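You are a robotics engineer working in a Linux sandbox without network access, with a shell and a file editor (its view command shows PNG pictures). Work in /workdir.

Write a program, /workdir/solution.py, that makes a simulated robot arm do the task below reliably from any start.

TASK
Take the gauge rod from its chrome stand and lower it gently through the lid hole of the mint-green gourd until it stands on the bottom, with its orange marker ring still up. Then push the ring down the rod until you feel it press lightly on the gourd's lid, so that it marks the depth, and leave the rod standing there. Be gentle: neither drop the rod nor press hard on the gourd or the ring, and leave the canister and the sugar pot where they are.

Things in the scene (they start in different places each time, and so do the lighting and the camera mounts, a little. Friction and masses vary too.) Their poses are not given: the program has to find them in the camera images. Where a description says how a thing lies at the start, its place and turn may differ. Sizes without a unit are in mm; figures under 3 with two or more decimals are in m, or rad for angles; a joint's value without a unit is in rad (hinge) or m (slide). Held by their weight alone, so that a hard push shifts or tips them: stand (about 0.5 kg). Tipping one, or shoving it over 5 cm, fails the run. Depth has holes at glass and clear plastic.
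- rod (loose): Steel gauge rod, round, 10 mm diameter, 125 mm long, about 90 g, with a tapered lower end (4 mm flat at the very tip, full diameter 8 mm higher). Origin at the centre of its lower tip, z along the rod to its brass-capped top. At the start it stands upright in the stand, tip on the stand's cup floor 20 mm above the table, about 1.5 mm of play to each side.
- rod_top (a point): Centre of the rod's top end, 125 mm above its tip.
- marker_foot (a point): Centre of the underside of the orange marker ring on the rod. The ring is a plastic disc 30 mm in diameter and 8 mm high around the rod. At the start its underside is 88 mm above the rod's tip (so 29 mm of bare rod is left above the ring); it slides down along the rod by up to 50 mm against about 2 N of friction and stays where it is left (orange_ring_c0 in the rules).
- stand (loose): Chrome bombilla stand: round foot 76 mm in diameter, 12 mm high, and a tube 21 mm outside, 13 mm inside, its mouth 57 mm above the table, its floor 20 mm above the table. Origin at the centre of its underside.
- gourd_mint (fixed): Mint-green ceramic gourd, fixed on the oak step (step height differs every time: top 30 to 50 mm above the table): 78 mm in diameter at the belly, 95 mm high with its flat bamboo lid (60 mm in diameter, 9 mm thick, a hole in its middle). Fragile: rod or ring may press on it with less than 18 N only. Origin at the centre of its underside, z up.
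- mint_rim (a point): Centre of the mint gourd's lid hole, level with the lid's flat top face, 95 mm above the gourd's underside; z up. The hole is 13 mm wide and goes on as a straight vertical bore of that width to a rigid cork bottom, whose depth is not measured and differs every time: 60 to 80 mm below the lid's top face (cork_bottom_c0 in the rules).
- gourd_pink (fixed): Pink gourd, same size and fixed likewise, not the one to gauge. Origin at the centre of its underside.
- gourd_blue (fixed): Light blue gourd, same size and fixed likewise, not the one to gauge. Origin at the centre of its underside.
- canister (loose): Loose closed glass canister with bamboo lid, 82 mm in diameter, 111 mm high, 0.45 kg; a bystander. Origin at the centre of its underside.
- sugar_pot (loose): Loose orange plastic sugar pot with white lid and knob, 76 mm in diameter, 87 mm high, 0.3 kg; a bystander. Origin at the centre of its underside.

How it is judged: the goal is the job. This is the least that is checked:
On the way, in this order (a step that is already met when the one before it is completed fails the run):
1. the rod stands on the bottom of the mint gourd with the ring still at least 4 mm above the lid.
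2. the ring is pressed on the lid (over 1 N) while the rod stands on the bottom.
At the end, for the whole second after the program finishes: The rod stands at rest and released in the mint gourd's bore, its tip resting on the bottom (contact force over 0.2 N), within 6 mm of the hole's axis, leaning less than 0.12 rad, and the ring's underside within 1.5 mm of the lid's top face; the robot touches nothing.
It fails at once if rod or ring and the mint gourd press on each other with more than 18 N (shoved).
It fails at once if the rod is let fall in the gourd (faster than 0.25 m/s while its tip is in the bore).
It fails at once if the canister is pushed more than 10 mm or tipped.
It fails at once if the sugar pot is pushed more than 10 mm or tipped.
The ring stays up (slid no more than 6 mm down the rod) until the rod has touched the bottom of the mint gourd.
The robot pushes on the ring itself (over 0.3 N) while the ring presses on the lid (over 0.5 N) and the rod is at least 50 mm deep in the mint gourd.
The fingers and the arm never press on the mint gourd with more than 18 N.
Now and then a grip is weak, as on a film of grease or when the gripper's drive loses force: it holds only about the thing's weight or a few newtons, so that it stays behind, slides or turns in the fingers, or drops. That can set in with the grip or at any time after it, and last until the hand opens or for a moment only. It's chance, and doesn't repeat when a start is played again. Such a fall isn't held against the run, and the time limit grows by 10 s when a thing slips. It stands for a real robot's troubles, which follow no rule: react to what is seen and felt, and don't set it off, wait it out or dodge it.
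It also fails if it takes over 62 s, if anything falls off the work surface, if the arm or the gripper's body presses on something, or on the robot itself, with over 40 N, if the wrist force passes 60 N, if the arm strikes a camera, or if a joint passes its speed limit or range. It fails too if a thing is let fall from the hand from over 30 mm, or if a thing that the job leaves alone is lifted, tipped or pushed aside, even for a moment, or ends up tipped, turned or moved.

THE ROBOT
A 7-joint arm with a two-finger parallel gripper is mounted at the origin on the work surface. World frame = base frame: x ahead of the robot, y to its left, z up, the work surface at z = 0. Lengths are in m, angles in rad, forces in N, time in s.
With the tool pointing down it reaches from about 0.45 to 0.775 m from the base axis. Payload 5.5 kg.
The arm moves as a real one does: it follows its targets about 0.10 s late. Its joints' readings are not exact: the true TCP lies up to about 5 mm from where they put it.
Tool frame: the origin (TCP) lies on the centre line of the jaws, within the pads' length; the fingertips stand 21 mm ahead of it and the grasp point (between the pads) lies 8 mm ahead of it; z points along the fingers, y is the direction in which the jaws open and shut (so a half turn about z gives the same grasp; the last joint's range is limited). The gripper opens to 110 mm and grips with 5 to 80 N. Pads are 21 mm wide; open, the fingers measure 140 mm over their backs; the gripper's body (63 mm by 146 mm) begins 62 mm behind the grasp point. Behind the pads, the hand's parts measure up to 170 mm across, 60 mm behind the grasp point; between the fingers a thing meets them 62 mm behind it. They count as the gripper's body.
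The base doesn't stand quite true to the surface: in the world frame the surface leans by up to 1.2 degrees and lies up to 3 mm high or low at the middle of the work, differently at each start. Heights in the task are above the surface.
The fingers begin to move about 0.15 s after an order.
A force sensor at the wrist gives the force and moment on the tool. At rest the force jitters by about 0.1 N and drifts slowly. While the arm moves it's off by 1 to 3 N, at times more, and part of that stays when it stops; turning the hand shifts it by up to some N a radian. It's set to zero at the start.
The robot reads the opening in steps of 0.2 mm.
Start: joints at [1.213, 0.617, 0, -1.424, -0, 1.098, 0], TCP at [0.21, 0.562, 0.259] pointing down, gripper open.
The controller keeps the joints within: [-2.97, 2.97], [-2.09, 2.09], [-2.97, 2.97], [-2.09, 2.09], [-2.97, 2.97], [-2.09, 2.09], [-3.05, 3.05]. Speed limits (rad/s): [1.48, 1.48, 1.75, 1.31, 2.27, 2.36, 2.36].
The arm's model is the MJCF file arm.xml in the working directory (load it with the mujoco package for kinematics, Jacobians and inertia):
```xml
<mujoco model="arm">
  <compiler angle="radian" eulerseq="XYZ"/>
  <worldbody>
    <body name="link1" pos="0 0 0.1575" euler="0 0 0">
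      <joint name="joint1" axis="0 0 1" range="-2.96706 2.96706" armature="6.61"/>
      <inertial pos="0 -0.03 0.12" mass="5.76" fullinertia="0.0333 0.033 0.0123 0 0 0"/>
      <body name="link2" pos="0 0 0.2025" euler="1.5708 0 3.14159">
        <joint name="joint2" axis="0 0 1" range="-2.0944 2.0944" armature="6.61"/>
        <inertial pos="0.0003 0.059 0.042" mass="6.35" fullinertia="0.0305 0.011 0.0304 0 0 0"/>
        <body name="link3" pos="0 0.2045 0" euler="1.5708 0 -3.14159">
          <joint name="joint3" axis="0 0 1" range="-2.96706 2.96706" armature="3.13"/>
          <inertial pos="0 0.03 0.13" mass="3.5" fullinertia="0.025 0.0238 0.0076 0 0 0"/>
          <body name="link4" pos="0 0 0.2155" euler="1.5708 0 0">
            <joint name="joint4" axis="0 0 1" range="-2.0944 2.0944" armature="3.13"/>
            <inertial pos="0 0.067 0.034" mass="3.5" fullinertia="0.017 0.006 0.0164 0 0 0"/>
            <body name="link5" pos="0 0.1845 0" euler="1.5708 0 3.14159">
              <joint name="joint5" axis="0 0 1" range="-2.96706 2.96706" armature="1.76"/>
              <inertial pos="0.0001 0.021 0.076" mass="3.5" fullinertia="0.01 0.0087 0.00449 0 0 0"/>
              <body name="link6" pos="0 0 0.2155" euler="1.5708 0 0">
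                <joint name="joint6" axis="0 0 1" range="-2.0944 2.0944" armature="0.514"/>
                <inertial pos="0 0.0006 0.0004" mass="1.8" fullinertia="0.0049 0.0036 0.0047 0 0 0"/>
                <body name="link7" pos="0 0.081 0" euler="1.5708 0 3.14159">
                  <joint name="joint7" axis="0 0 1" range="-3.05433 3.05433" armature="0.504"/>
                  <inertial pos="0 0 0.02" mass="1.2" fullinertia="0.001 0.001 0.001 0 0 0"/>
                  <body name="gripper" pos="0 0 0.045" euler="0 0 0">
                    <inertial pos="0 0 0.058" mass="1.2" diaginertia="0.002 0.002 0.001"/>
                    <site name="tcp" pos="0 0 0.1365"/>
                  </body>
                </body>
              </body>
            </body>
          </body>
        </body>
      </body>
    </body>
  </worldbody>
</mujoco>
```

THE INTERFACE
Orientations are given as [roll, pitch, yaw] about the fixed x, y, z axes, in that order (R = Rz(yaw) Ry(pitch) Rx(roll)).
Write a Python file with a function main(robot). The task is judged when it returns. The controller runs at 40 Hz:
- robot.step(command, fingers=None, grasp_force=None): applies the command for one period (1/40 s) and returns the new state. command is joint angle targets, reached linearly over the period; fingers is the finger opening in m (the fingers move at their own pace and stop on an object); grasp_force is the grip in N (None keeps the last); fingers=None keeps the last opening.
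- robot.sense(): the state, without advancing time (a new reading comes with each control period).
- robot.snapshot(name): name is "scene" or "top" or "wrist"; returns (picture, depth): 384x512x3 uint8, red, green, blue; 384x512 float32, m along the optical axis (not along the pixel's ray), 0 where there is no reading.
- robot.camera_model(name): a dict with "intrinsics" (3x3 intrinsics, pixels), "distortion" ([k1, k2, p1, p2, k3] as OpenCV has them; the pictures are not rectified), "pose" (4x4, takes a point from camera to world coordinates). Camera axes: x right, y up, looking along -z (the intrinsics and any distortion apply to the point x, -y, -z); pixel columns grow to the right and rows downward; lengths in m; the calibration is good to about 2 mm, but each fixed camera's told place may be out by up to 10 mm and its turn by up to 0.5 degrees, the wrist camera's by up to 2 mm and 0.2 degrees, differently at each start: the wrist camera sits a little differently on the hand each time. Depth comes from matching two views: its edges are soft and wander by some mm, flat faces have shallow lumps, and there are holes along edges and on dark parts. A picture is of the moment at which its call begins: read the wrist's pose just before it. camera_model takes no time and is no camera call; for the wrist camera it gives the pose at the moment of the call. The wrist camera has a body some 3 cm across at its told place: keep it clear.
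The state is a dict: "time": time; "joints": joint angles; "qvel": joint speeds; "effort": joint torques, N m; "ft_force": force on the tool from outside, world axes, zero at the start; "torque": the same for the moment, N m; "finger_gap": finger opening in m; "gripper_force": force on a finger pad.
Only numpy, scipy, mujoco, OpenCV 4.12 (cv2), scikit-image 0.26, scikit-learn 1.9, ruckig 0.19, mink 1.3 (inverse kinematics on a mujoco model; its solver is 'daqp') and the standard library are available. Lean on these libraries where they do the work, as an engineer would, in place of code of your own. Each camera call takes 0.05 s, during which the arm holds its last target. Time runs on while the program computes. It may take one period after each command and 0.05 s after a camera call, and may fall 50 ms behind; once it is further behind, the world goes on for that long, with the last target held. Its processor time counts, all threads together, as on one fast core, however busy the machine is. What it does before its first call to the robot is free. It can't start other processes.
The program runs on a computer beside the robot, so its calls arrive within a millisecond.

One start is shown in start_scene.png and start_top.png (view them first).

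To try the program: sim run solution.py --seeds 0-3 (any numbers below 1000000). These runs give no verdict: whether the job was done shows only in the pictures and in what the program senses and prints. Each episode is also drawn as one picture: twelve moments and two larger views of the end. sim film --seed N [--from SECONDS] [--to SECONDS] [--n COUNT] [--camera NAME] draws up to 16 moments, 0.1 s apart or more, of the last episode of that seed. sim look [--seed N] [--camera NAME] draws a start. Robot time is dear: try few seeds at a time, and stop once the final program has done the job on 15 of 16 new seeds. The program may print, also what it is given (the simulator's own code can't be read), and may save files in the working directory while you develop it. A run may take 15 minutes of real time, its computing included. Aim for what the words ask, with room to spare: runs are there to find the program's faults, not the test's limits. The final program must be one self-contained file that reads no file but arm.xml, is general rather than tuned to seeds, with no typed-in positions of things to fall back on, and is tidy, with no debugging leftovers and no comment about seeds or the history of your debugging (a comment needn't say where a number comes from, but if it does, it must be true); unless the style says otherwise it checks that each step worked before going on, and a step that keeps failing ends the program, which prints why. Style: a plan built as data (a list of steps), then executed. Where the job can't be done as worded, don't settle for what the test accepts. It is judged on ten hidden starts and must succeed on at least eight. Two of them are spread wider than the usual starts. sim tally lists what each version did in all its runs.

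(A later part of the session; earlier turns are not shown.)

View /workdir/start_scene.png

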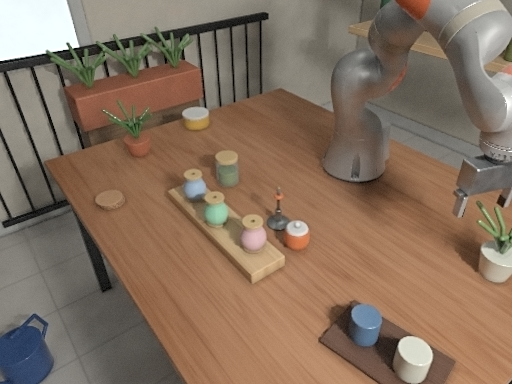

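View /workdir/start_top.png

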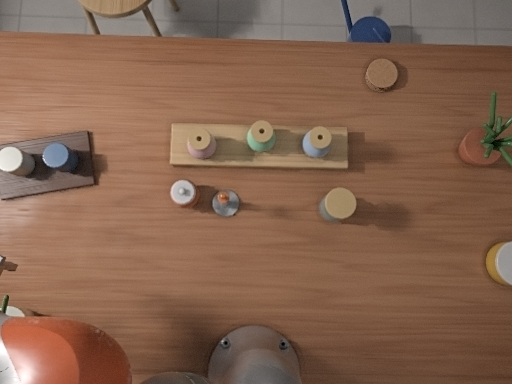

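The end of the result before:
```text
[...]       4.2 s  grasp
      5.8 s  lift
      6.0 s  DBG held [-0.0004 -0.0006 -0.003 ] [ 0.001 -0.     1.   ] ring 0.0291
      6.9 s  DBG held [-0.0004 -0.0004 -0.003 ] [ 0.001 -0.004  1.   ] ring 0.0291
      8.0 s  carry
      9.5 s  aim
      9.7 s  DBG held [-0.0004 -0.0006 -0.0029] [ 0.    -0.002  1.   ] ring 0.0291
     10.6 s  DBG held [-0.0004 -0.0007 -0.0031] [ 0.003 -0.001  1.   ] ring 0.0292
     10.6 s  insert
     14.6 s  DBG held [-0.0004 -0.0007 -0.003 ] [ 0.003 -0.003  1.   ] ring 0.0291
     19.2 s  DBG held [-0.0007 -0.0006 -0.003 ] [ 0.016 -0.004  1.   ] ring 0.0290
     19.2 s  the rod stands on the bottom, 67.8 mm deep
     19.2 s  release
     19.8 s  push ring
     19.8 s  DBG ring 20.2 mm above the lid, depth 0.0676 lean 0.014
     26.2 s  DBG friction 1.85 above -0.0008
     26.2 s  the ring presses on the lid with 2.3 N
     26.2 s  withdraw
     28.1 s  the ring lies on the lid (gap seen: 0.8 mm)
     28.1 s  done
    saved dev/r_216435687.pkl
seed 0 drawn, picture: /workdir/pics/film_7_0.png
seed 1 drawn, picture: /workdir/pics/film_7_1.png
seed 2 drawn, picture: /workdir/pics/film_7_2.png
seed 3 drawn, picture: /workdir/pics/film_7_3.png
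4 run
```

```bash
cd /workdir; python dev/plot.py dev/r_216437937.pkl 10 27; python - <<'E'
import sys,pickle; sys.path.insert(0,'dev')
from full import *
np.set_printoptions(precision=3,suppress=True,linewidth=220)
class R:
    def sense(s): return {'joints':np.zeros(7)}
a=Arm(R())
log,shots=pickle.load(open('dev/r_216437937.pkl','rb'))
for l in log:
    if 16.9<l['time']<18.2 or 24<l['time']<25.9: print('%.3f'%l['time'],'%.3f %.3f'%(a.fk(l['cmd'])[2,3]*1000,a.fk(l['joints'])[2,3]*1000),l['ft_force'])
E
```

View /workdir/dev/n.png

View /workdir/pics/film_7_0.png

```text
16.925 190.401 190.815 [-1.058  0.021 -0.769]
16.950 190.276 190.692 [-1.297 -0.211 -0.546]
16.975 190.151 190.565 [-1.031 -0.102 -0.789]
17.000 190.026 190.443 [-1.059  0.071 -0.43 ]
17.025 189.901 190.319 [-1.246 -0.018 -0.68 ]
17.050 189.776 190.191 [-1.032 -0.043 -0.526]
17.075 189.651 190.066 [-1.005 -0.248 -0.871]
17.100 189.526 189.941 [-1.1    0.151 -0.343]
17.125 189.402 189.826 [-1.138  0.227  0.6  ]
17.150 189.277 189.720 [-0.84   0.133  1.126]
17.175 189.152 189.623 [-1.002  0.15   1.711]
17.200 189.482 189.525 [-0.926  0.012  2.456]
17.225 189.490 189.469 [-1.234  0.104  2.153]
17.250 189.496 189.473 [-0.962  0.094  2.04 ]
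17.275 189.502 189.494 [-1.281  0.167  2.255]
17.300 189.509 189.523 [-1.354  0.271  1.822]
17.325 189.513 189.537 [-1.231  0.114  1.657]
17.350 189.517 189.555 [-1.091  0.101  1.474]
17.375 189.520 189.568 [-1.182  0.039  1.525]
17.400 189.524 189.567 [-1.095  0.02   1.812]
17.425 189.528 189.577 [-1.095  0.034  1.494]
17.450 189.531 189.581 [-1.173  0.243  1.836]
17.475 189.536 189.585 [-1.221  0.247  1.711]
17.500 189.540 189.588 [-1.039  0.073  1.472]
17.525 189.543 189.591 [-0.909 -0.027  1.719]
17.550 189.548 189.589 [-1.123 -0.008  1.549]
17.575 189.551 189.597 [-1.244  0.038  1.493]
17.600 189.554 189.599 [-0.973 -0.051  1.607]
17.625 189.554 189.606 [-1.232  0.118  1.561]
17.650 189.554 189.607 [-1.132 -0.012  1.401]
17.675 189.554 189.609 [-1.362 -0.046  1.527]
17.700 189.554 189.602 [-0.994  0.146  1.434]
17.725 189.554 189.612 [-1.194  0.188  1.561]
17.750 189.554 189.605 [-0.832 -0.183  1.689]
17.775 189.554 189.612 [-1.063  0.052  1.504]
17.800 189.554 189.609 [-1.347  0.09   1.344]
17.825 189.554 189.606 [-1.117  0.079  1.355]
17.850 189.554 189.609 [-0.984  0.093  1.559]
17.925 189.554 189.606 [-1.193 -0.026  1.508]
17.950 189.554 189.609 [-1.12   0.172  1.558]
17.975 189.554 189.606 [-1.125 -0.002  1.56 ]
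18.000 189.554 189.618 [-1.019  0.186  1.67 ]
18.025 189.554 189.609 [-0.971  0.074  1.455]
18.050 189.554 189.608 [-1.083  0.064  1.6  ]
18.075 189.554 189.608 [-1.012  0.178  1.686]
18.100 189.554 189.606 [-0.738  0.1    0.133]
18.125 189.554 189.575 [-0.923  0.019  0.126]
18.150 189.554 189.563 [-0.975  0.03  -0.095]
18.175 189.554 189.565 [-0.969 -0.121  0.046]
24.025 159.538 159.857 [ 0.936 -0.961  2.07 ]
24.050 159.488 159.803 [ 0.674 -1.175  2.048]
24.075 159.438 159.754 [ 0.676 -1.135  2.07 ]
24.100 159.388 159.703 [ 0.614 -1.374  2.207]
24.125 159.338 159.652 [ 0.868 -1.36   2.242]
24.150 159.288 159.607 [ 0.887 -1.199  1.99 ]
24.175 159.238 159.556 [ 0.69  -1.172  2.459]
24.200 159.188 159.503 [ 0.732 -1.108  2.304]
24.225 159.138 159.456 [ 0.722 -1.001  2.2  ]
24.250 159.088 159.403 [ 0.814 -1.102  2.302]
24.275 159.038 159.354 [ 0.766 -1.184  2.364]
24.300 158.988 159.305 [ 0.942 -1.244  2.425]
24.325 158.938 159.251 [ 0.843 -0.872  2.341]
24.350 158.888 159.206 [ 0.707 -1.317  2.559]
24.375 158.838 159.154 [ 0.875 -1.148  2.161]
24.400 158.788 159.105 [ 0.982 -1.12   2.026]
24.425 158.738 159.061 [ 0.937 -1.235  1.918]
24.450 158.688 159.010 [ 0.555 -1.091  2.31 ]
24.475 158.638 158.953 [ 0.776 -1.376  2.404]
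24.500 158.588 158.911 [ 0.884 -1.065  2.739]
24.525 158.538 158.871 [ 0.993 -1.17   2.979]
24.550 158.488 158.842 [ 0.984 -1.176  3.35 ]
24.575 158.438 158.799 [ 0.684 -1.447  3.855]
24.600 158.388 158.759 [ 0.678 -1.281  4.173]
24.625 158.651 158.731 [ 0.672 -1.068  4.389]
24.650 158.651 158.727 [ 1.023 -1.177  3.523]
24.675 158.644 158.737 [ 1.069 -1.281  2.806]
24.700 158.635 158.762 [ 0.911 -1.112  2.637]
24.725 158.625 158.775 [ 0.947 -1.07   2.517]
24.750 158.614 158.776 [ 0.953 -1.03   2.242]
24.775 158.602 158.774 [ 1.169 -1.244  2.538]
24.800 158.591 158.764 [ 0.888 -1.067  2.337]
24.825 158.580 158.767 [ 1.029 -1.081  2.444]
24.850 158.569 158.757 [ 1.285 -1.373  2.707]
24.875 158.559 158.754 [ 0.872 -1.176  2.636]
24.900 158.549 158.754 [ 0.852 -1.049  2.592]
24.925 158.539 158.749 [ 0.802 -1.133  2.792]
24.950 158.529 158.741 [ 0.949 -1.241  3.069]
24.975 158.522 158.733 [ 0.942 -1.209  2.928]
25.000 158.513 158.723 [ 1.129 -1.417  3.23 ]
25.025 158.506 158.728 [ 1.154 -1.219  3.421]
25.050 158.500 158.726 [ 0.999 -1.347  3.268]
25.075 158.493 158.711 [ 1.244 -1.308  3.491]
25.100 158.487 158.709 [ 1.094 -1.368  3.365]
25.125 158.481 158.703 [ 0.917 -1.335  3.382]
25.150 158.474 158.698 [ 1.046 -1.467  3.63 ]
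25.175 158.469 158.699 [ 1.331 -1.272  3.738]
25.200 158.465 158.694 [ 1.176 -1.389  3.623]
25.225 158.460 158.688 [ 0.946 -1.475  3.692]
25.250 158.460 158.684 [ 1.316 -1.338  3.72 ]
25.275 158.460 158.681 [ 1.077 -1.525  4.001]
25.300 158.460 158.682 [ 1.093 -1.337  3.78 ]
25.325 158.460 158.677 [ 1.45  -1.45   3.728]
25.350 158.462 158.674 [ 1.104 -1.667  3.735]
25.375 158.476 158.672 [ 0.949 -1.417  3.617]
25.400 158.516 158.680 [ 1.159 -1.332  3.881]
25.425 158.593 158.691 [ 0.993 -1.122  3.726]
25.450 158.719 158.701 [ 1.159 -1.384  3.325]
25.475 158.895 158.732 [ 1.082 -1.006  2.702]
25.500 159.107 158.786 [ 0.866 -1.269  1.76 ]
25.525 159.343 158.872 [ 0.364 -0.729  0.977]
25.550 159.591 158.973 [-0.239 -0.527  0.043]
25.575 159.841 159.115 [-0.849 -0.049  0.043]
25.600 160.091 159.294 [-0.965  0.211  0.086]
25.625 160.341 159.492 [-0.863 -0.101 -0.131]
25.650 160.589 159.717 [-0.886  0.094 -0.055]
25.675 160.825 159.956 [-0.824 -0.066 -0.179]
25.700 161.035 160.199 [-0.634 -0.059 -0.019]
25.725 161.208 160.432 [-0.731  0.017  0.13 ]
25.750 161.331 160.665 [-0.819  0.124  0.023]
25.775 161.406 160.866 [-0.881  0.068  0.281]
25.800 161.444 161.048 [-0.908  0.058  0.178]
25.825 161.457 161.186 [-0.856 -0.091  0.311]
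25.850 161.457 161.294 [-0.571  0.239  0.116]
25.875 161.457 161.364 [-0.744  0.326  0.227]
```

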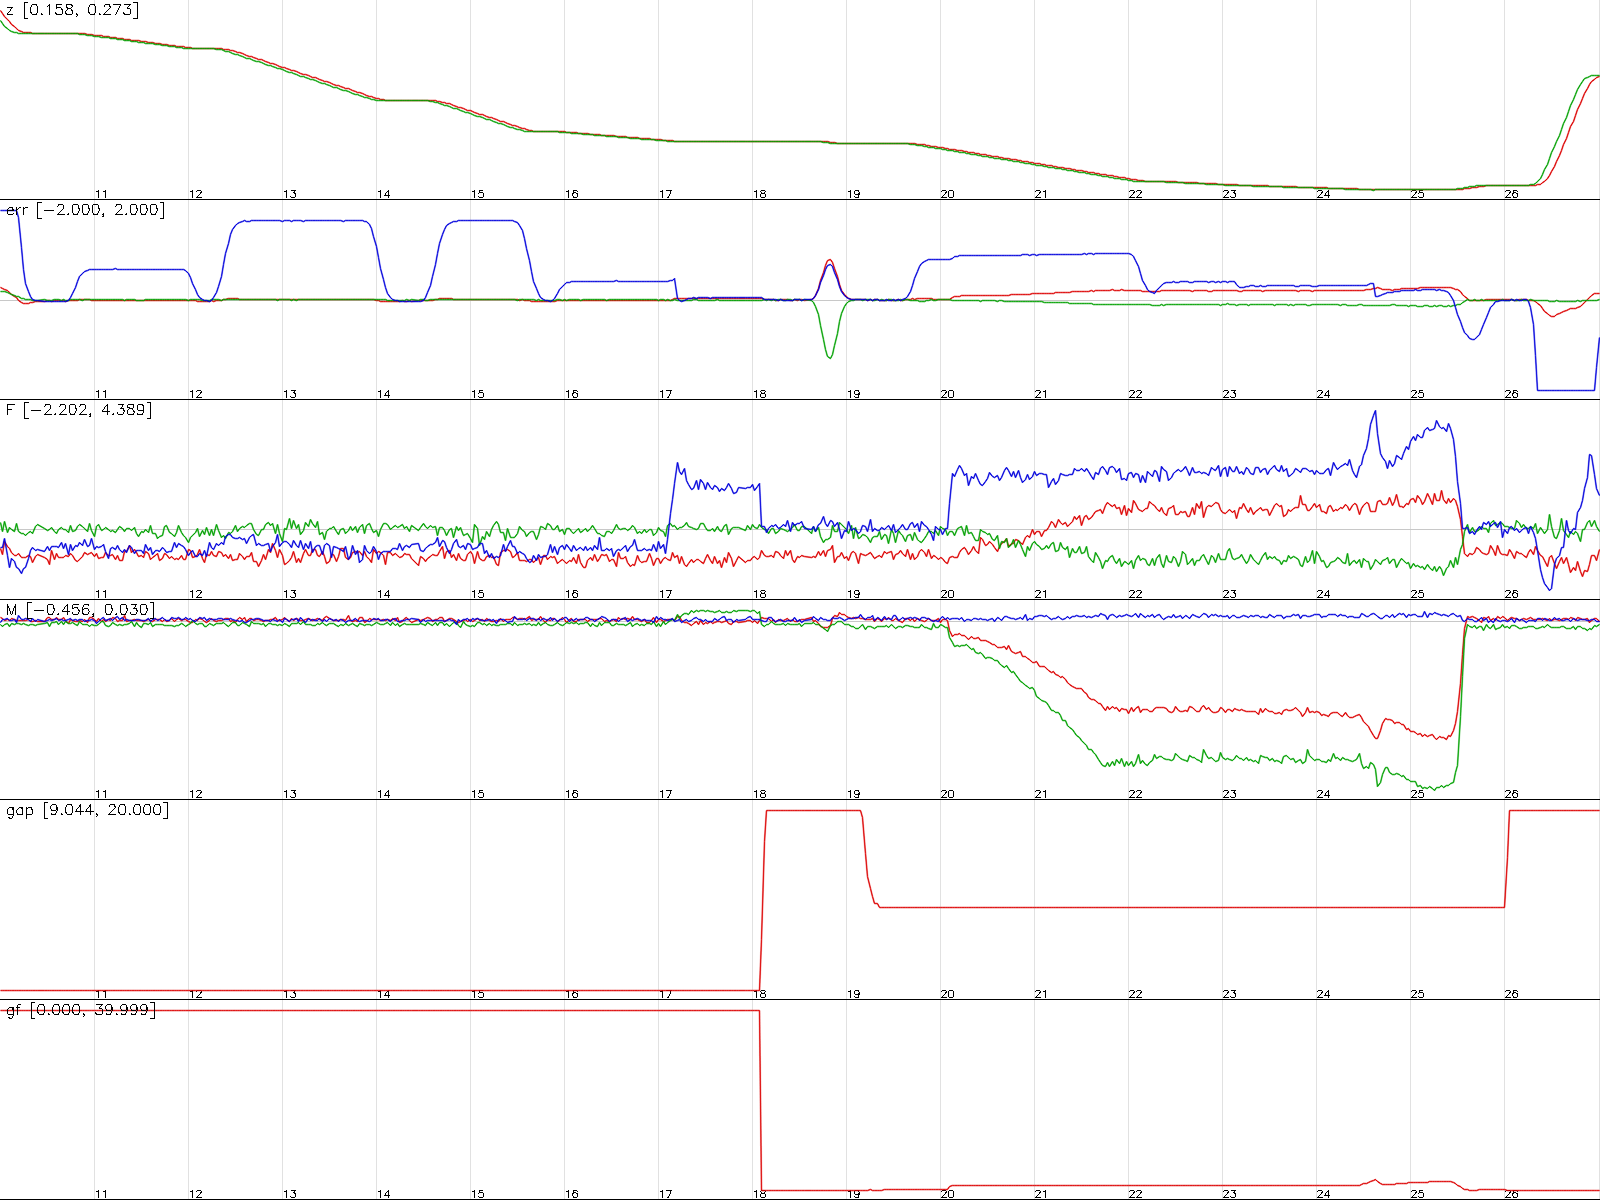

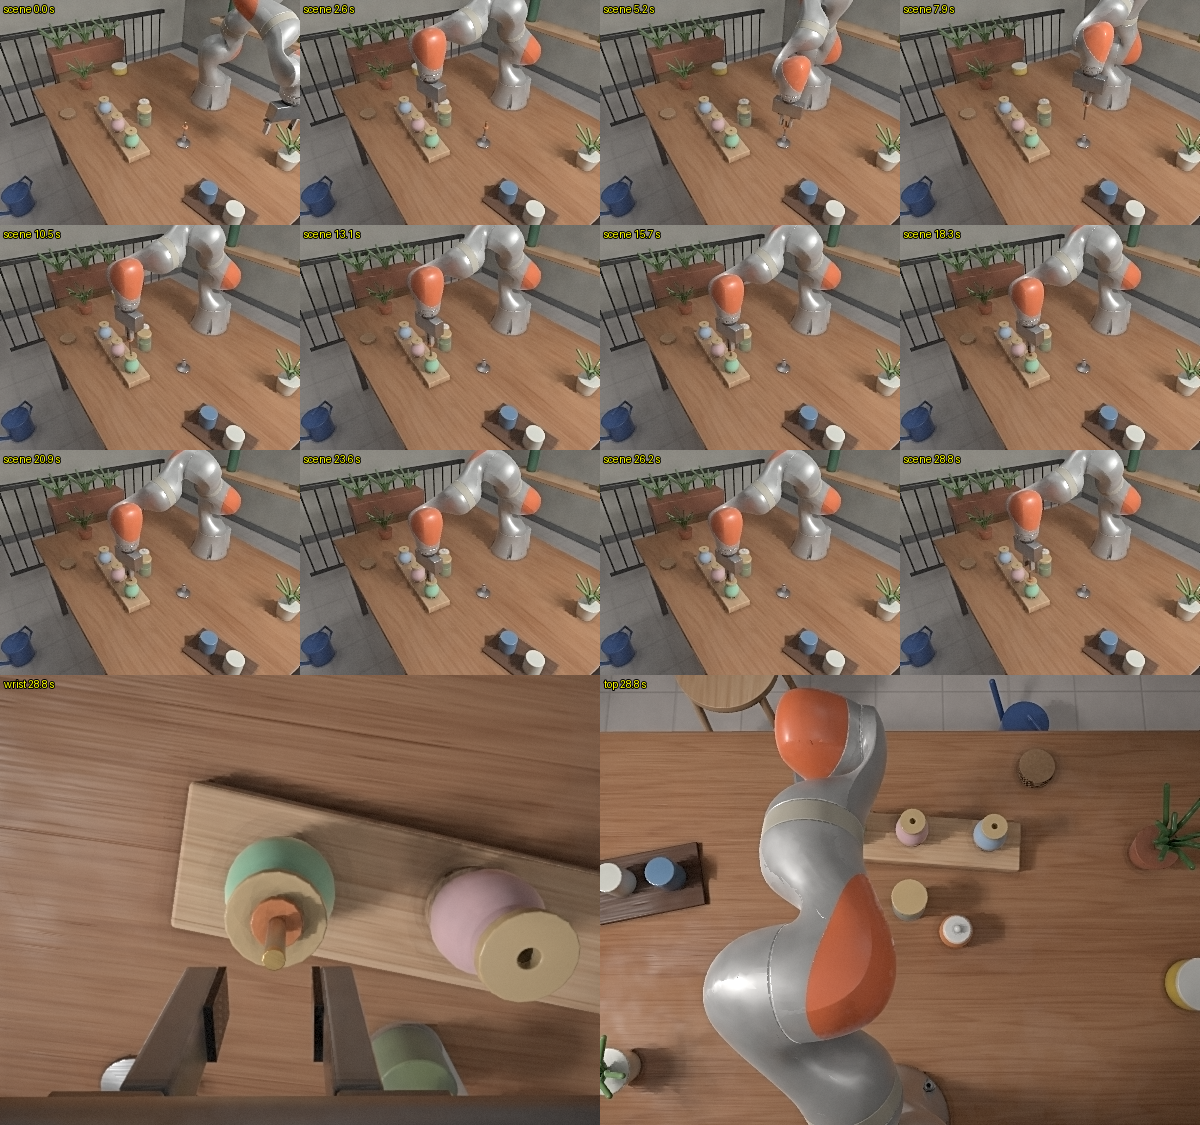

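```bash
cd /workdir; ( cat dev/full.py dev/rec.py; cat <<'X'
def creep(job):
    arm,rod,down=job.arm,job.rod,-job.up
    arm.line(hand_down(rod.at(rod.ring)+(FINGERTIP+0.003)*job.up,job.up),speed=0.05); arm.fingers(PUSH_GAP,10.); arm.tare()
    arm.feel(down,0.005,0.005,7)
    print('creep',[round(arm.mean_force(0.25)[2],2) for _ in range(12)])
    arm.line(shifted(arm.target,0.004*job.up),speed=0.02); arm.fingers(OPEN_GAP); job.rod=see_rod_in_gourd(job,arm.look(),arm.tcp)
def poke(job):
    arm,down=job.arm,-job.up
    top=job.rod.top
    arm.line(hand_down(top+(FINGERTIP+0.006)*job.up,job.up),speed=0.1); arm.fingers(0.0,10.); arm.tare()
    arm.feel(down,0.004,0.01,0.4); arm.feel(down,0.005,0.0006,0.3); arm.line(shifted(arm.target,0.0002*job.up),speed=0.002); arm.wait(0.3)
    for rep in range(2):
        z0=arm.tcp@np.array([0,0,0,1.]); out=[]
        for k in range(40):
            f=[];z=[]
            for _ in range(4):
                arm.servo(shifted(arm.target,0.00025*DT*down)); f.append(arm.force@job.up); z.append(arm.tcp[2,3])
            out.append((round(float((z0[2]-np.mean(z))*1e3),3),round(float(np.mean(f)),2)))
            if np.mean(f)>4: break
        print(out)
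        arm.line(pose(arm.target[:3,:3],z0[:3]),speed=0.002); arm.wait(0.5)
    arm.line(shifted(arm.target,0.02*job.up),speed=0.05)
P=[replace(s,then='creep') if s.name=='release' else replace(s,then='poke') if s.name=='withdraw' else s for s in PLAN]+[Step('creep',creep,'push ring','push ring'),Step('poke',poke,None,None)]
def main(robot): execute(P,Job(Arm(robot)))
X
) > dev/probe2.py; sim run dev/probe2.py --seeds 4-5 | grep -v "DBG held"
```

```text
seed 4: ran (45.38 s, 0.05 s of it while the program computed)
  peaks (forces smoothed over 0.04 s; joint_speed as a share of its limit): {'wrist_N': 5.56, 'joint_speed': 0.72}
  printed:
      0.0 s  survey
      0.0 s  inspect gourd
      2.5 s  inspect stand
      3.9 s  DBG rod Rod(top=array([0.52274575, 0.07762531, 0.14887904]), axis=array([-0.02238959, -0.04661316, -0.99866206]), ring=np.float64(0.029134729598196938)) lean 0.042
      3.9 s  grasp
      5.6 s  lift
      7.8 s  carry
      9.1 s  aim
     10.2 s  insert
     17.5 s  the rod stands on the bottom, 61.6 mm deep
     17.5 s  release
     18.1 s  creep
    creep [np.float64(1.88), np.float64(1.91), np.float64(1.88), np.float64(1.91), np.float64(1.86), np.float64(1.92), np.float64(1.96), np.float64(1.88), np.float64(1.88), np.float64(1.89), np.float64(1.84), np.float64(1.87)]
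     24.0 s  push ring
     24.0 s  DBG ring 23.1 mm above the lid, depth 0.0615 lean 0.023
     29.4 s  DBG friction 2.07 above 0.0016
     29.4 s  the ring presses on the lid with 1.8 N
     29.4 s  withdraw
     31.3 s  the ring lies on the lid (gap seen: 0.8 mm)
     31.3 s  poke
    [(0.001, 0.07), (0.019, 0.05), (0.042, 0.02), (0.07, 0.04), (0.093, 0.02), (0.118, 0.08), (0.137, 0.22), (0.158, 0.28), (0.18, 0.31), (0.203, 0.35), (0.22, 0.55), (0.24, 0.63), (0.266, 0.74), (0.282, 0.82), (0.302, 1.02), (0.325, 0.95), (0.344, 1.03), (0.364, 1.24), (0.385, 1.12), (0.407, 1.16), (0.424, 1.51), (0.441, 1.58), (0.456, 1.76), (0.476, 1.86), (0.486, 2.11), (0.5, 2.3), (0.514, 2.53), (0.526, 2.79), (0.545, 3.07), (0.556, 3.25), (0.569, 3.46), (0.581, 3.74), (0.593, 4.02)]
    [(0.0, -0.07), (0.017, -0.02), (0.04, -0.1), (0.063, -0.12), (0.086, -0.21), (0.115, 0.01), (0.136, -0.04), (0.156, 0.13), (0.177, 0.18), (0.196, 0.3), (0.217, 0.46), (0.239, 0.45), (0.26, 0.5), (0.284, 0.72), (0.299, 0.75), (0.322, 0.86), (0.342, 0.92), (0.361, 1.06), (0.38, 1.09), (0.403, 1.25), (0.424, 1.36), (0.437, 1.54), (0.454, 1.71), (0.474, 1.73), (0.484, 2.03), (0.504, 2.32), (0.515, 2.56), (0.526, 2.61), (0.544, 3.01), (0.554, 3.14), (0.57, 3.38), (0.585, 3.8), (0.592, 3.96), (0.608, 4.2)]
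     44.1 s  done
seed 5: ran (48.5 s)
  peaks (forces smoothed over 0.04 s; joint_speed as a share of its limit): {'wrist_N': 5.56, 'joint_speed': 0.7}
  printed:
      0.0 s  survey
      0.0 s  inspect gourd
      2.1 s  inspect stand
      3.7 s  DBG rod Rod(top=array([0.38012153, 0.2665255 , 0.1506597 ]), axis=array([-0.03440182,  0.0094349 , -0.99936355]), ring=np.float64(0.02938599096787777)) lean 0.036
      3.7 s  grasp
      5.3 s  lift
      7.5 s  carry
      8.9 s  aim
     10.0 s  insert
     20.2 s  the rod stands on the bottom, 76.1 mm deep
     20.2 s  release
     20.9 s  creep
    creep [np.float64(1.69), np.float64(1.7), np.float64(1.72), np.float64(1.67), np.float64(1.71), np.float64(1.71), np.float64(1.71), np.float64(1.69), np.float64(1.69), np.float64(1.62), np.float64(1.68), np.float64(1.67)]
     26.8 s  push ring
     26.8 s  DBG ring 17.2 mm above the lid, depth 0.0759 lean 0.024
     31.9 s  DBG friction 1.96 above 0.0013
     31.9 s  the ring presses on the lid with 2.1 N
     31.9 s  withdraw
     33.7 s  the ring lies on the lid (gap seen: 0.7 mm)
     33.7 s  poke
    [(-0.0, 0.02), (0.02, 0.04), (0.041, 0.11), (0.066, -0.01), (0.091, 0.13), (0.113, -0.02), (0.137, 0.08), (0.156, 0.25), (0.178, 0.26), (0.198, 0.37), (0.223, 0.54), (0.243, 0.57), (0.26, 0.64), (0.288, 0.64), (0.307, 0.87), (0.326, 1.0), (0.345, 1.05), (0.366, 1.13), (0.386, 1.18), (0.403, 1.56), (0.419, 1.63), (0.435, 1.87), (0.456, 2.08), (0.47, 2.23), (0.482, 2.58), (0.501, 2.76), (0.514, 3.04), (0.525, 3.34), (0.539, 3.59), (0.553, 3.78), (0.567, 4.04)]
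    [(0.002, 0.09), (0.024, 0.17), (0.047, 0.16), (0.068, 0.11), (0.096, 0.0), (0.12, 0.14), (0.145, 0.2), (0.164, 0.28), (0.185, 0.3), (0.207, 0.5), (0.228, 0.55), (0.246, 0.61), (0.268, 0.68), (0.289, 0.73), (0.31, 0.91), (0.332, 0.98), (0.349, 1.14), (0.373, 1.18), (0.391, 1.28), (0.411, 1.37), (0.43, 1.6), (0.446, 1.88), (0.458, 2.07), (0.479, 2.29), (0.491, 2.44), (0.507, 2.55), (0.519, 3.0), (0.534, 3.2), (0.548, 3.47), (0.564, 3.52), (0.578, 3.89), (0.589, 4.11)]
     47.2 s  done
seed 4 drawn, picture: /workdir/pics/film_9_4.png
seed 5 drawn, picture: /workdir/pics/film_9_5.png
2 run
```

```bash
cd /workdir; ( cat dev/full.py dev/rec.py; cat <<'X'
def curve(job,tag,fmax,dmax,sp=0.0003,ref=None,sign=1):
    arm,down=job.arm,-job.up; z0=arm.tcp[2,3] if ref is None else ref; out=[]
    for k in range(int(dmax/sp/DT/4)):
        f=[];z=[]
        for _ in range(4):
            arm.servo(shifted(arm.target,sign*sp*DT*down+arm.give_way(down))); f.append(arm.force@job.up); z.append(arm.tcp[2,3])
        out.append('%d:%.2f'%((z0-np.mean(z))*1e6,np.mean(f)))
        if sign*np.mean(f)>sign*fmax: break
    print(tag,' '.join(out)); return z0
def cork(job):
    arm=job.arm; arm.line(shifted(arm.target,0.0005*job.up),speed=0.003); arm.wait(0.2)
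    z=curve(job,'cork',6,0.0015,0.0004); curve(job,'cork back',1.5,0.001,0.0006,z,-1)
def ring(job):
    arm,rod,down=job.arm,job.rod,-job.up
    arm.line(hand_down(rod.at(rod.ring)+(FINGERTIP+0.003)*job.up,job.up),speed=0.05); arm.fingers(PUSH_GAP,10.); arm.tare()
    h=lambda:-job.depth_of(arm.target[:3, 3]) - FINGERTIP - RING_HEIGHT
    arm.feel(down,h()-0.005,0.015,7,True)
    z=curve(job,'slide back',0.1,0.0007,0.0005,None,-1); curve(job,'slide',9,0.0008,0.0005,z)
    arm.feel(down,0.01,0.003,2.9,True); arm.line(shifted(arm.target,0.00005*job.up),speed=0.003)
    z=curve(job,'lid',7,0.002,0.0004); curve(job,'lid back',0.1,0.0015,0.0005,z,-1)
def poke(job):
    arm,down=job.arm,-job.up
    job.rod=see_rod_in_gourd(job,arm.look(),arm.tcp) or job.rod
    arm.line(hand_down(job.rod.top+(FINGERTIP+0.005)*job.up,job.up),speed=0.1); arm.fingers(0.0,10.); arm.tare()
    arm.feel(down,0.008,0.002,0.5); arm.line(shifted(arm.target,0.0003*job.up),speed=0.003); arm.wait(0.2); T=arm.target; z=None
    for rep in range(2):
        z=curve(job,'poke',9,0.002,0.0004,z); arm.line(T,speed=0.003); arm.wait(0.3)
    arm.line(shifted(arm.target,0.02*job.up),speed=0.05)
th={'insert':'cork','release':'ring','withdraw':'poke'}
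P=[replace(s,then=th.get(s.name,s.then),on_failure='poke' if s.name=='withdraw' else s.on_failure) for s in PLAN]+[Step('cork',cork,'release','release'),Step('ring',ring,'withdraw',None),Step('poke',poke,None,None)]
def main(robot): execute(P,Job(Arm(robot)))
X
) > dev/probe3.py; sim run dev/probe3.py --seeds 6-7 | grep -v "DBG held"
```

```text
seed 6: ran (55.13 s)
  peaks (forces smoothed over 0.04 s; joint_speed as a share of its limit): {'wrist_N': 9.35, 'joint_speed': 0.75}
  printed:
      0.0 s  survey
      0.0 s  inspect gourd
      2.2 s  inspect stand
      3.5 s  DBG rod Rod(top=array([0.50216561, 0.08603343, 0.15243124]), axis=array([ 0.00804567,  0.02532467, -0.9996469 ]), ring=np.float64(0.029193932206507477)) lean 0.033
      3.5 s  grasp
      5.1 s  lift
      7.2 s  carry
      8.3 s  aim
      9.4 s  insert
     18.1 s  the rod stands on the bottom, 69.5 mm deep
     18.1 s  cork
    cork 5:0.05 29:0.07 68:0.18 103:0.38 136:0.40 170:0.70 199:0.74 230:1.02 266:1.15 298:1.40 330:1.66 357:1.74 395:1.85 419:2.10 459:2.32 486:2.58 519:2.73 551:3.02 584:3.16 615:3.39 644:3.53 675:3.73 706:3.91 735:4.03 767:4.18 802:4.43 832:4.62 860:4.92 890:5.10 922:5.41 952:5.47 987:5.86 1016:5.91 1046:6.09
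    cork back 1072:6.12 1047:5.90 1008:5.61 959:5.39 910:4.97 866:4.52 821:4.34 777:4.01 728:3.80 679:3.40 635:3.16 587:2.82 538:2.72 488:2.39 441:2.09 393:1.81
     23.6 s  release
     24.2 s  ring
    slide back 13:1.95 -12:1.65 -51:1.46 -96:1.25 -136:1.08 -179:0.79 -217:0.73 -263:0.49 -306:0.26 -348:0.24 -397:0.09
    slide -432:0.12 -415:0.10 -374:0.06 -328:0.21 -282:0.54 -240:0.61 -198:0.81 -158:0.93 -118:1.17 -76:1.25 -33:1.54 5:1.72 50:1.74 100:1.75 146:1.79 200:1.83
    lid -43:1.75 -37:1.83 -11:1.94 14:2.21 43:2.46 71:2.83 96:3.17 122:3.39 151:3.65 185:3.34 257:2.99 287:3.26 314:3.72 339:3.72 413:2.79 453:3.20 473:3.60 496:4.06 546:3.38 594:3.74 610:4.37 625:5.14 632:5.89 648:6.49 658:7.05
    lid back 660:7.21 651:6.46 642:5.64 626:4.84 612:4.02 596:3.13 583:2.39 564:1.76 537:1.42 493:1.32 459:0.98 413:0.80 376:0.50 333:0.33 294:0.18 252:-0.01
     35.8 s  withdraw
     37.6 s  the ring lies on the lid (gap seen: 0.2 mm)
     37.6 s  poke
    poke -6:0.05 19:0.07 59:0.04 100:0.01 140:0.15 171:0.32 199:0.62 224:0.91 249:1.55 267:1.89 289:2.37 318:2.68 352:2.69 378:2.94 411:3.09 447:3.32 477:3.39 508:3.72 545:3.86 575:3.91 606:4.21 637:4.30 667:4.57 701:4.67 729:4.83 761:5.02 791:5.21 824:5.45 854:5.56 884:5.76 917:6.03 947:6.17 981:6.45 1012:6.52 1038:6.87 1073:7.08 1101:7.38 1129:7.56 1166:7.67 1194:7.96 1225:8.15 1254:8.25 1285:8.64 1314:8.79 1343:9.04
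    poke -5:-0.12 22:-0.21 59:-0.13 98:-0.09 142:-0.08 175:0.01 209:0.26 243:0.34 277:0.50 311:0.56 348:0.76 383:0.94 414:1.05 445:1.31 475:1.32 512:1.59 543:1.58 576:1.90 610:2.11 640:2.22 673:2.23 705:2.54 736:2.68 768:2.80 798:3.05 831:3.25 865:3.39 893:3.69 916:4.09 940:4.39 963:4.73 986:5.16 1006:5.55 1027:6.01 1054:6.27 1083:6.40 1112:6.82 1140:6.76 1173:7.04 1207:7.17 1233:7.54 1266:7.66 1296:7.89 1323:8.10 1358:8.36 1386:8.58 1419:8.69 1451:8.96 1482:9.13
     53.8 s  done
seed 7: ran (56.9 s)
  peaks (forces smoothed over 0.04 s; joint_speed as a share of its limit): {'wrist_N': 9.64, 'joint_speed': 0.7}
  printed:
      0.0 s  survey
      0.0 s  inspect gourd
      2.5 s  inspect stand
      4.1 s  DBG rod Rod(top=array([0.46341703, 0.10842782, 0.15127001]), axis=array([ 0.04402755,  0.01119091, -0.99896764]), ring=np.float64(0.02922490891555187)) lean 0.037
      4.1 s  grasp
      5.8 s  lift
      7.9 s  carry
      9.4 s  aim
     10.5 s  insert
     20.8 s  the rod stands on the bottom, 76.1 mm deep
     20.8 s  cork
    cork 5:0.14 31:0.07 70:0.14 104:0.31 137:0.47 171:0.72 202:0.94 237:0.95 270:1.26 304:1.26 332:1.48 363:1.67 397:1.89 430:2.16 464:2.32 491:2.57 528:2.75 562:2.82 590:2.99 624:3.23 654:3.49 688:3.59 720:3.75 749:3.87 781:4.14 816:4.51 847:4.48 874:4.73 910:4.94 941:5.17 971:5.41 1003:5.56 1036:5.75 1065:6.09
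    cork back 1091:6.15 1066:5.82 1026:5.46 977:5.24 934:4.92 886:4.62 839:4.33 786:4.13 743:3.89 693:3.56 646:3.42 595:3.07 546:2.73 497:2.34 449:2.21 403:1.83
     26.2 s  release
     26.8 s  ring
    slide back 8:1.88 -16:1.74 -57:1.51 -98:1.21 -142:1.06 -184:0.87 -231:0.65 -273:0.53 -318:0.35 -364:0.01
    slide -402:0.07 -385:0.14 -340:0.23 -295:0.36 -254:0.56 -212:0.79 -168:0.97 -128:1.14 -86:1.34 -43:1.73 0:1.82 42:1.96 93:1.89 141:1.88 191:1.94 240:1.94
    lid -30:2.08 -24:2.03 0:2.30 29:2.70 53:3.05 77:3.53 104:3.82 129:4.04 154:4.28 215:3.84 249:4.32 274:4.70 329:3.67 375:4.19 397:4.62 431:4.31 485:4.30 511:4.76 524:5.36 544:5.74 575:6.27 587:6.87 593:7.71
    lid back 597:8.07 593:7.10 578:5.97 567:4.95 554:3.88 543:2.97 529:2.14 505:1.85 466:1.55 425:1.35 385:1.04 345:0.87 303:0.62 261:0.42 218:0.18 177:0.03
     37.1 s  withdraw
     38.9 s  the ring lies on the lid (gap seen: 0.4 mm)
     38.9 s  poke
    poke 3:-0.20 32:-0.32 69:-0.15 108:-0.33 142:-0.11 172:0.36 203:0.48 226:0.93 249:1.22 273:1.87 295:2.12 324:2.41 354:2.52 390:2.69 419:2.95 453:3.07 487:3.19 519:3.30 552:3.58 585:3.70 616:3.87 649:4.09 680:4.31 715:4.50 744:4.68 774:4.93 807:5.03 839:5.17 875:5.45 903:5.55 934:5.76 966:6.03 998:6.28 1030:6.34 1062:6.50 1090:6.65 1122:7.00 1157:7.37 1188:7.50 1217:7.67 1249:7.93 1280:8.05 1309:8.25 1343:8.54 1370:8.76 1407:8.99 1433:9.14
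    poke 1:-0.25 28:-0.27 72:-0.23 110:-0.26 146:-0.22 181:0.00 217:0.01 258:0.36 287:0.31 322:0.45 356:0.62 387:0.78 426:0.97 455:1.11 490:1.22 524:1.42 557:1.62 590:1.78 622:2.01 655:2.13 688:2.41 720:2.59 752:2.69 782:3.02 816:3.12 843:3.33 883:3.44 914:3.80 942:3.96 975:4.02 1008:4.26 1031:4.88 1057:5.17 1080:5.55 1103:6.00 1123:6.36 1148:6.74 1171:6.96 1199:7.29 1234:7.39 1264:7.72 1297:7.92 1327:7.98 1357:8.31 1389:8.61 1421:8.89 1450:8.90 1482:9.31
     55.6 s  done
seed 6 drawn, picture: /workdir/pics/film_11_6.png
seed 7 drawn, picture: /workdir/pics/film_11_7.png
2 run
```

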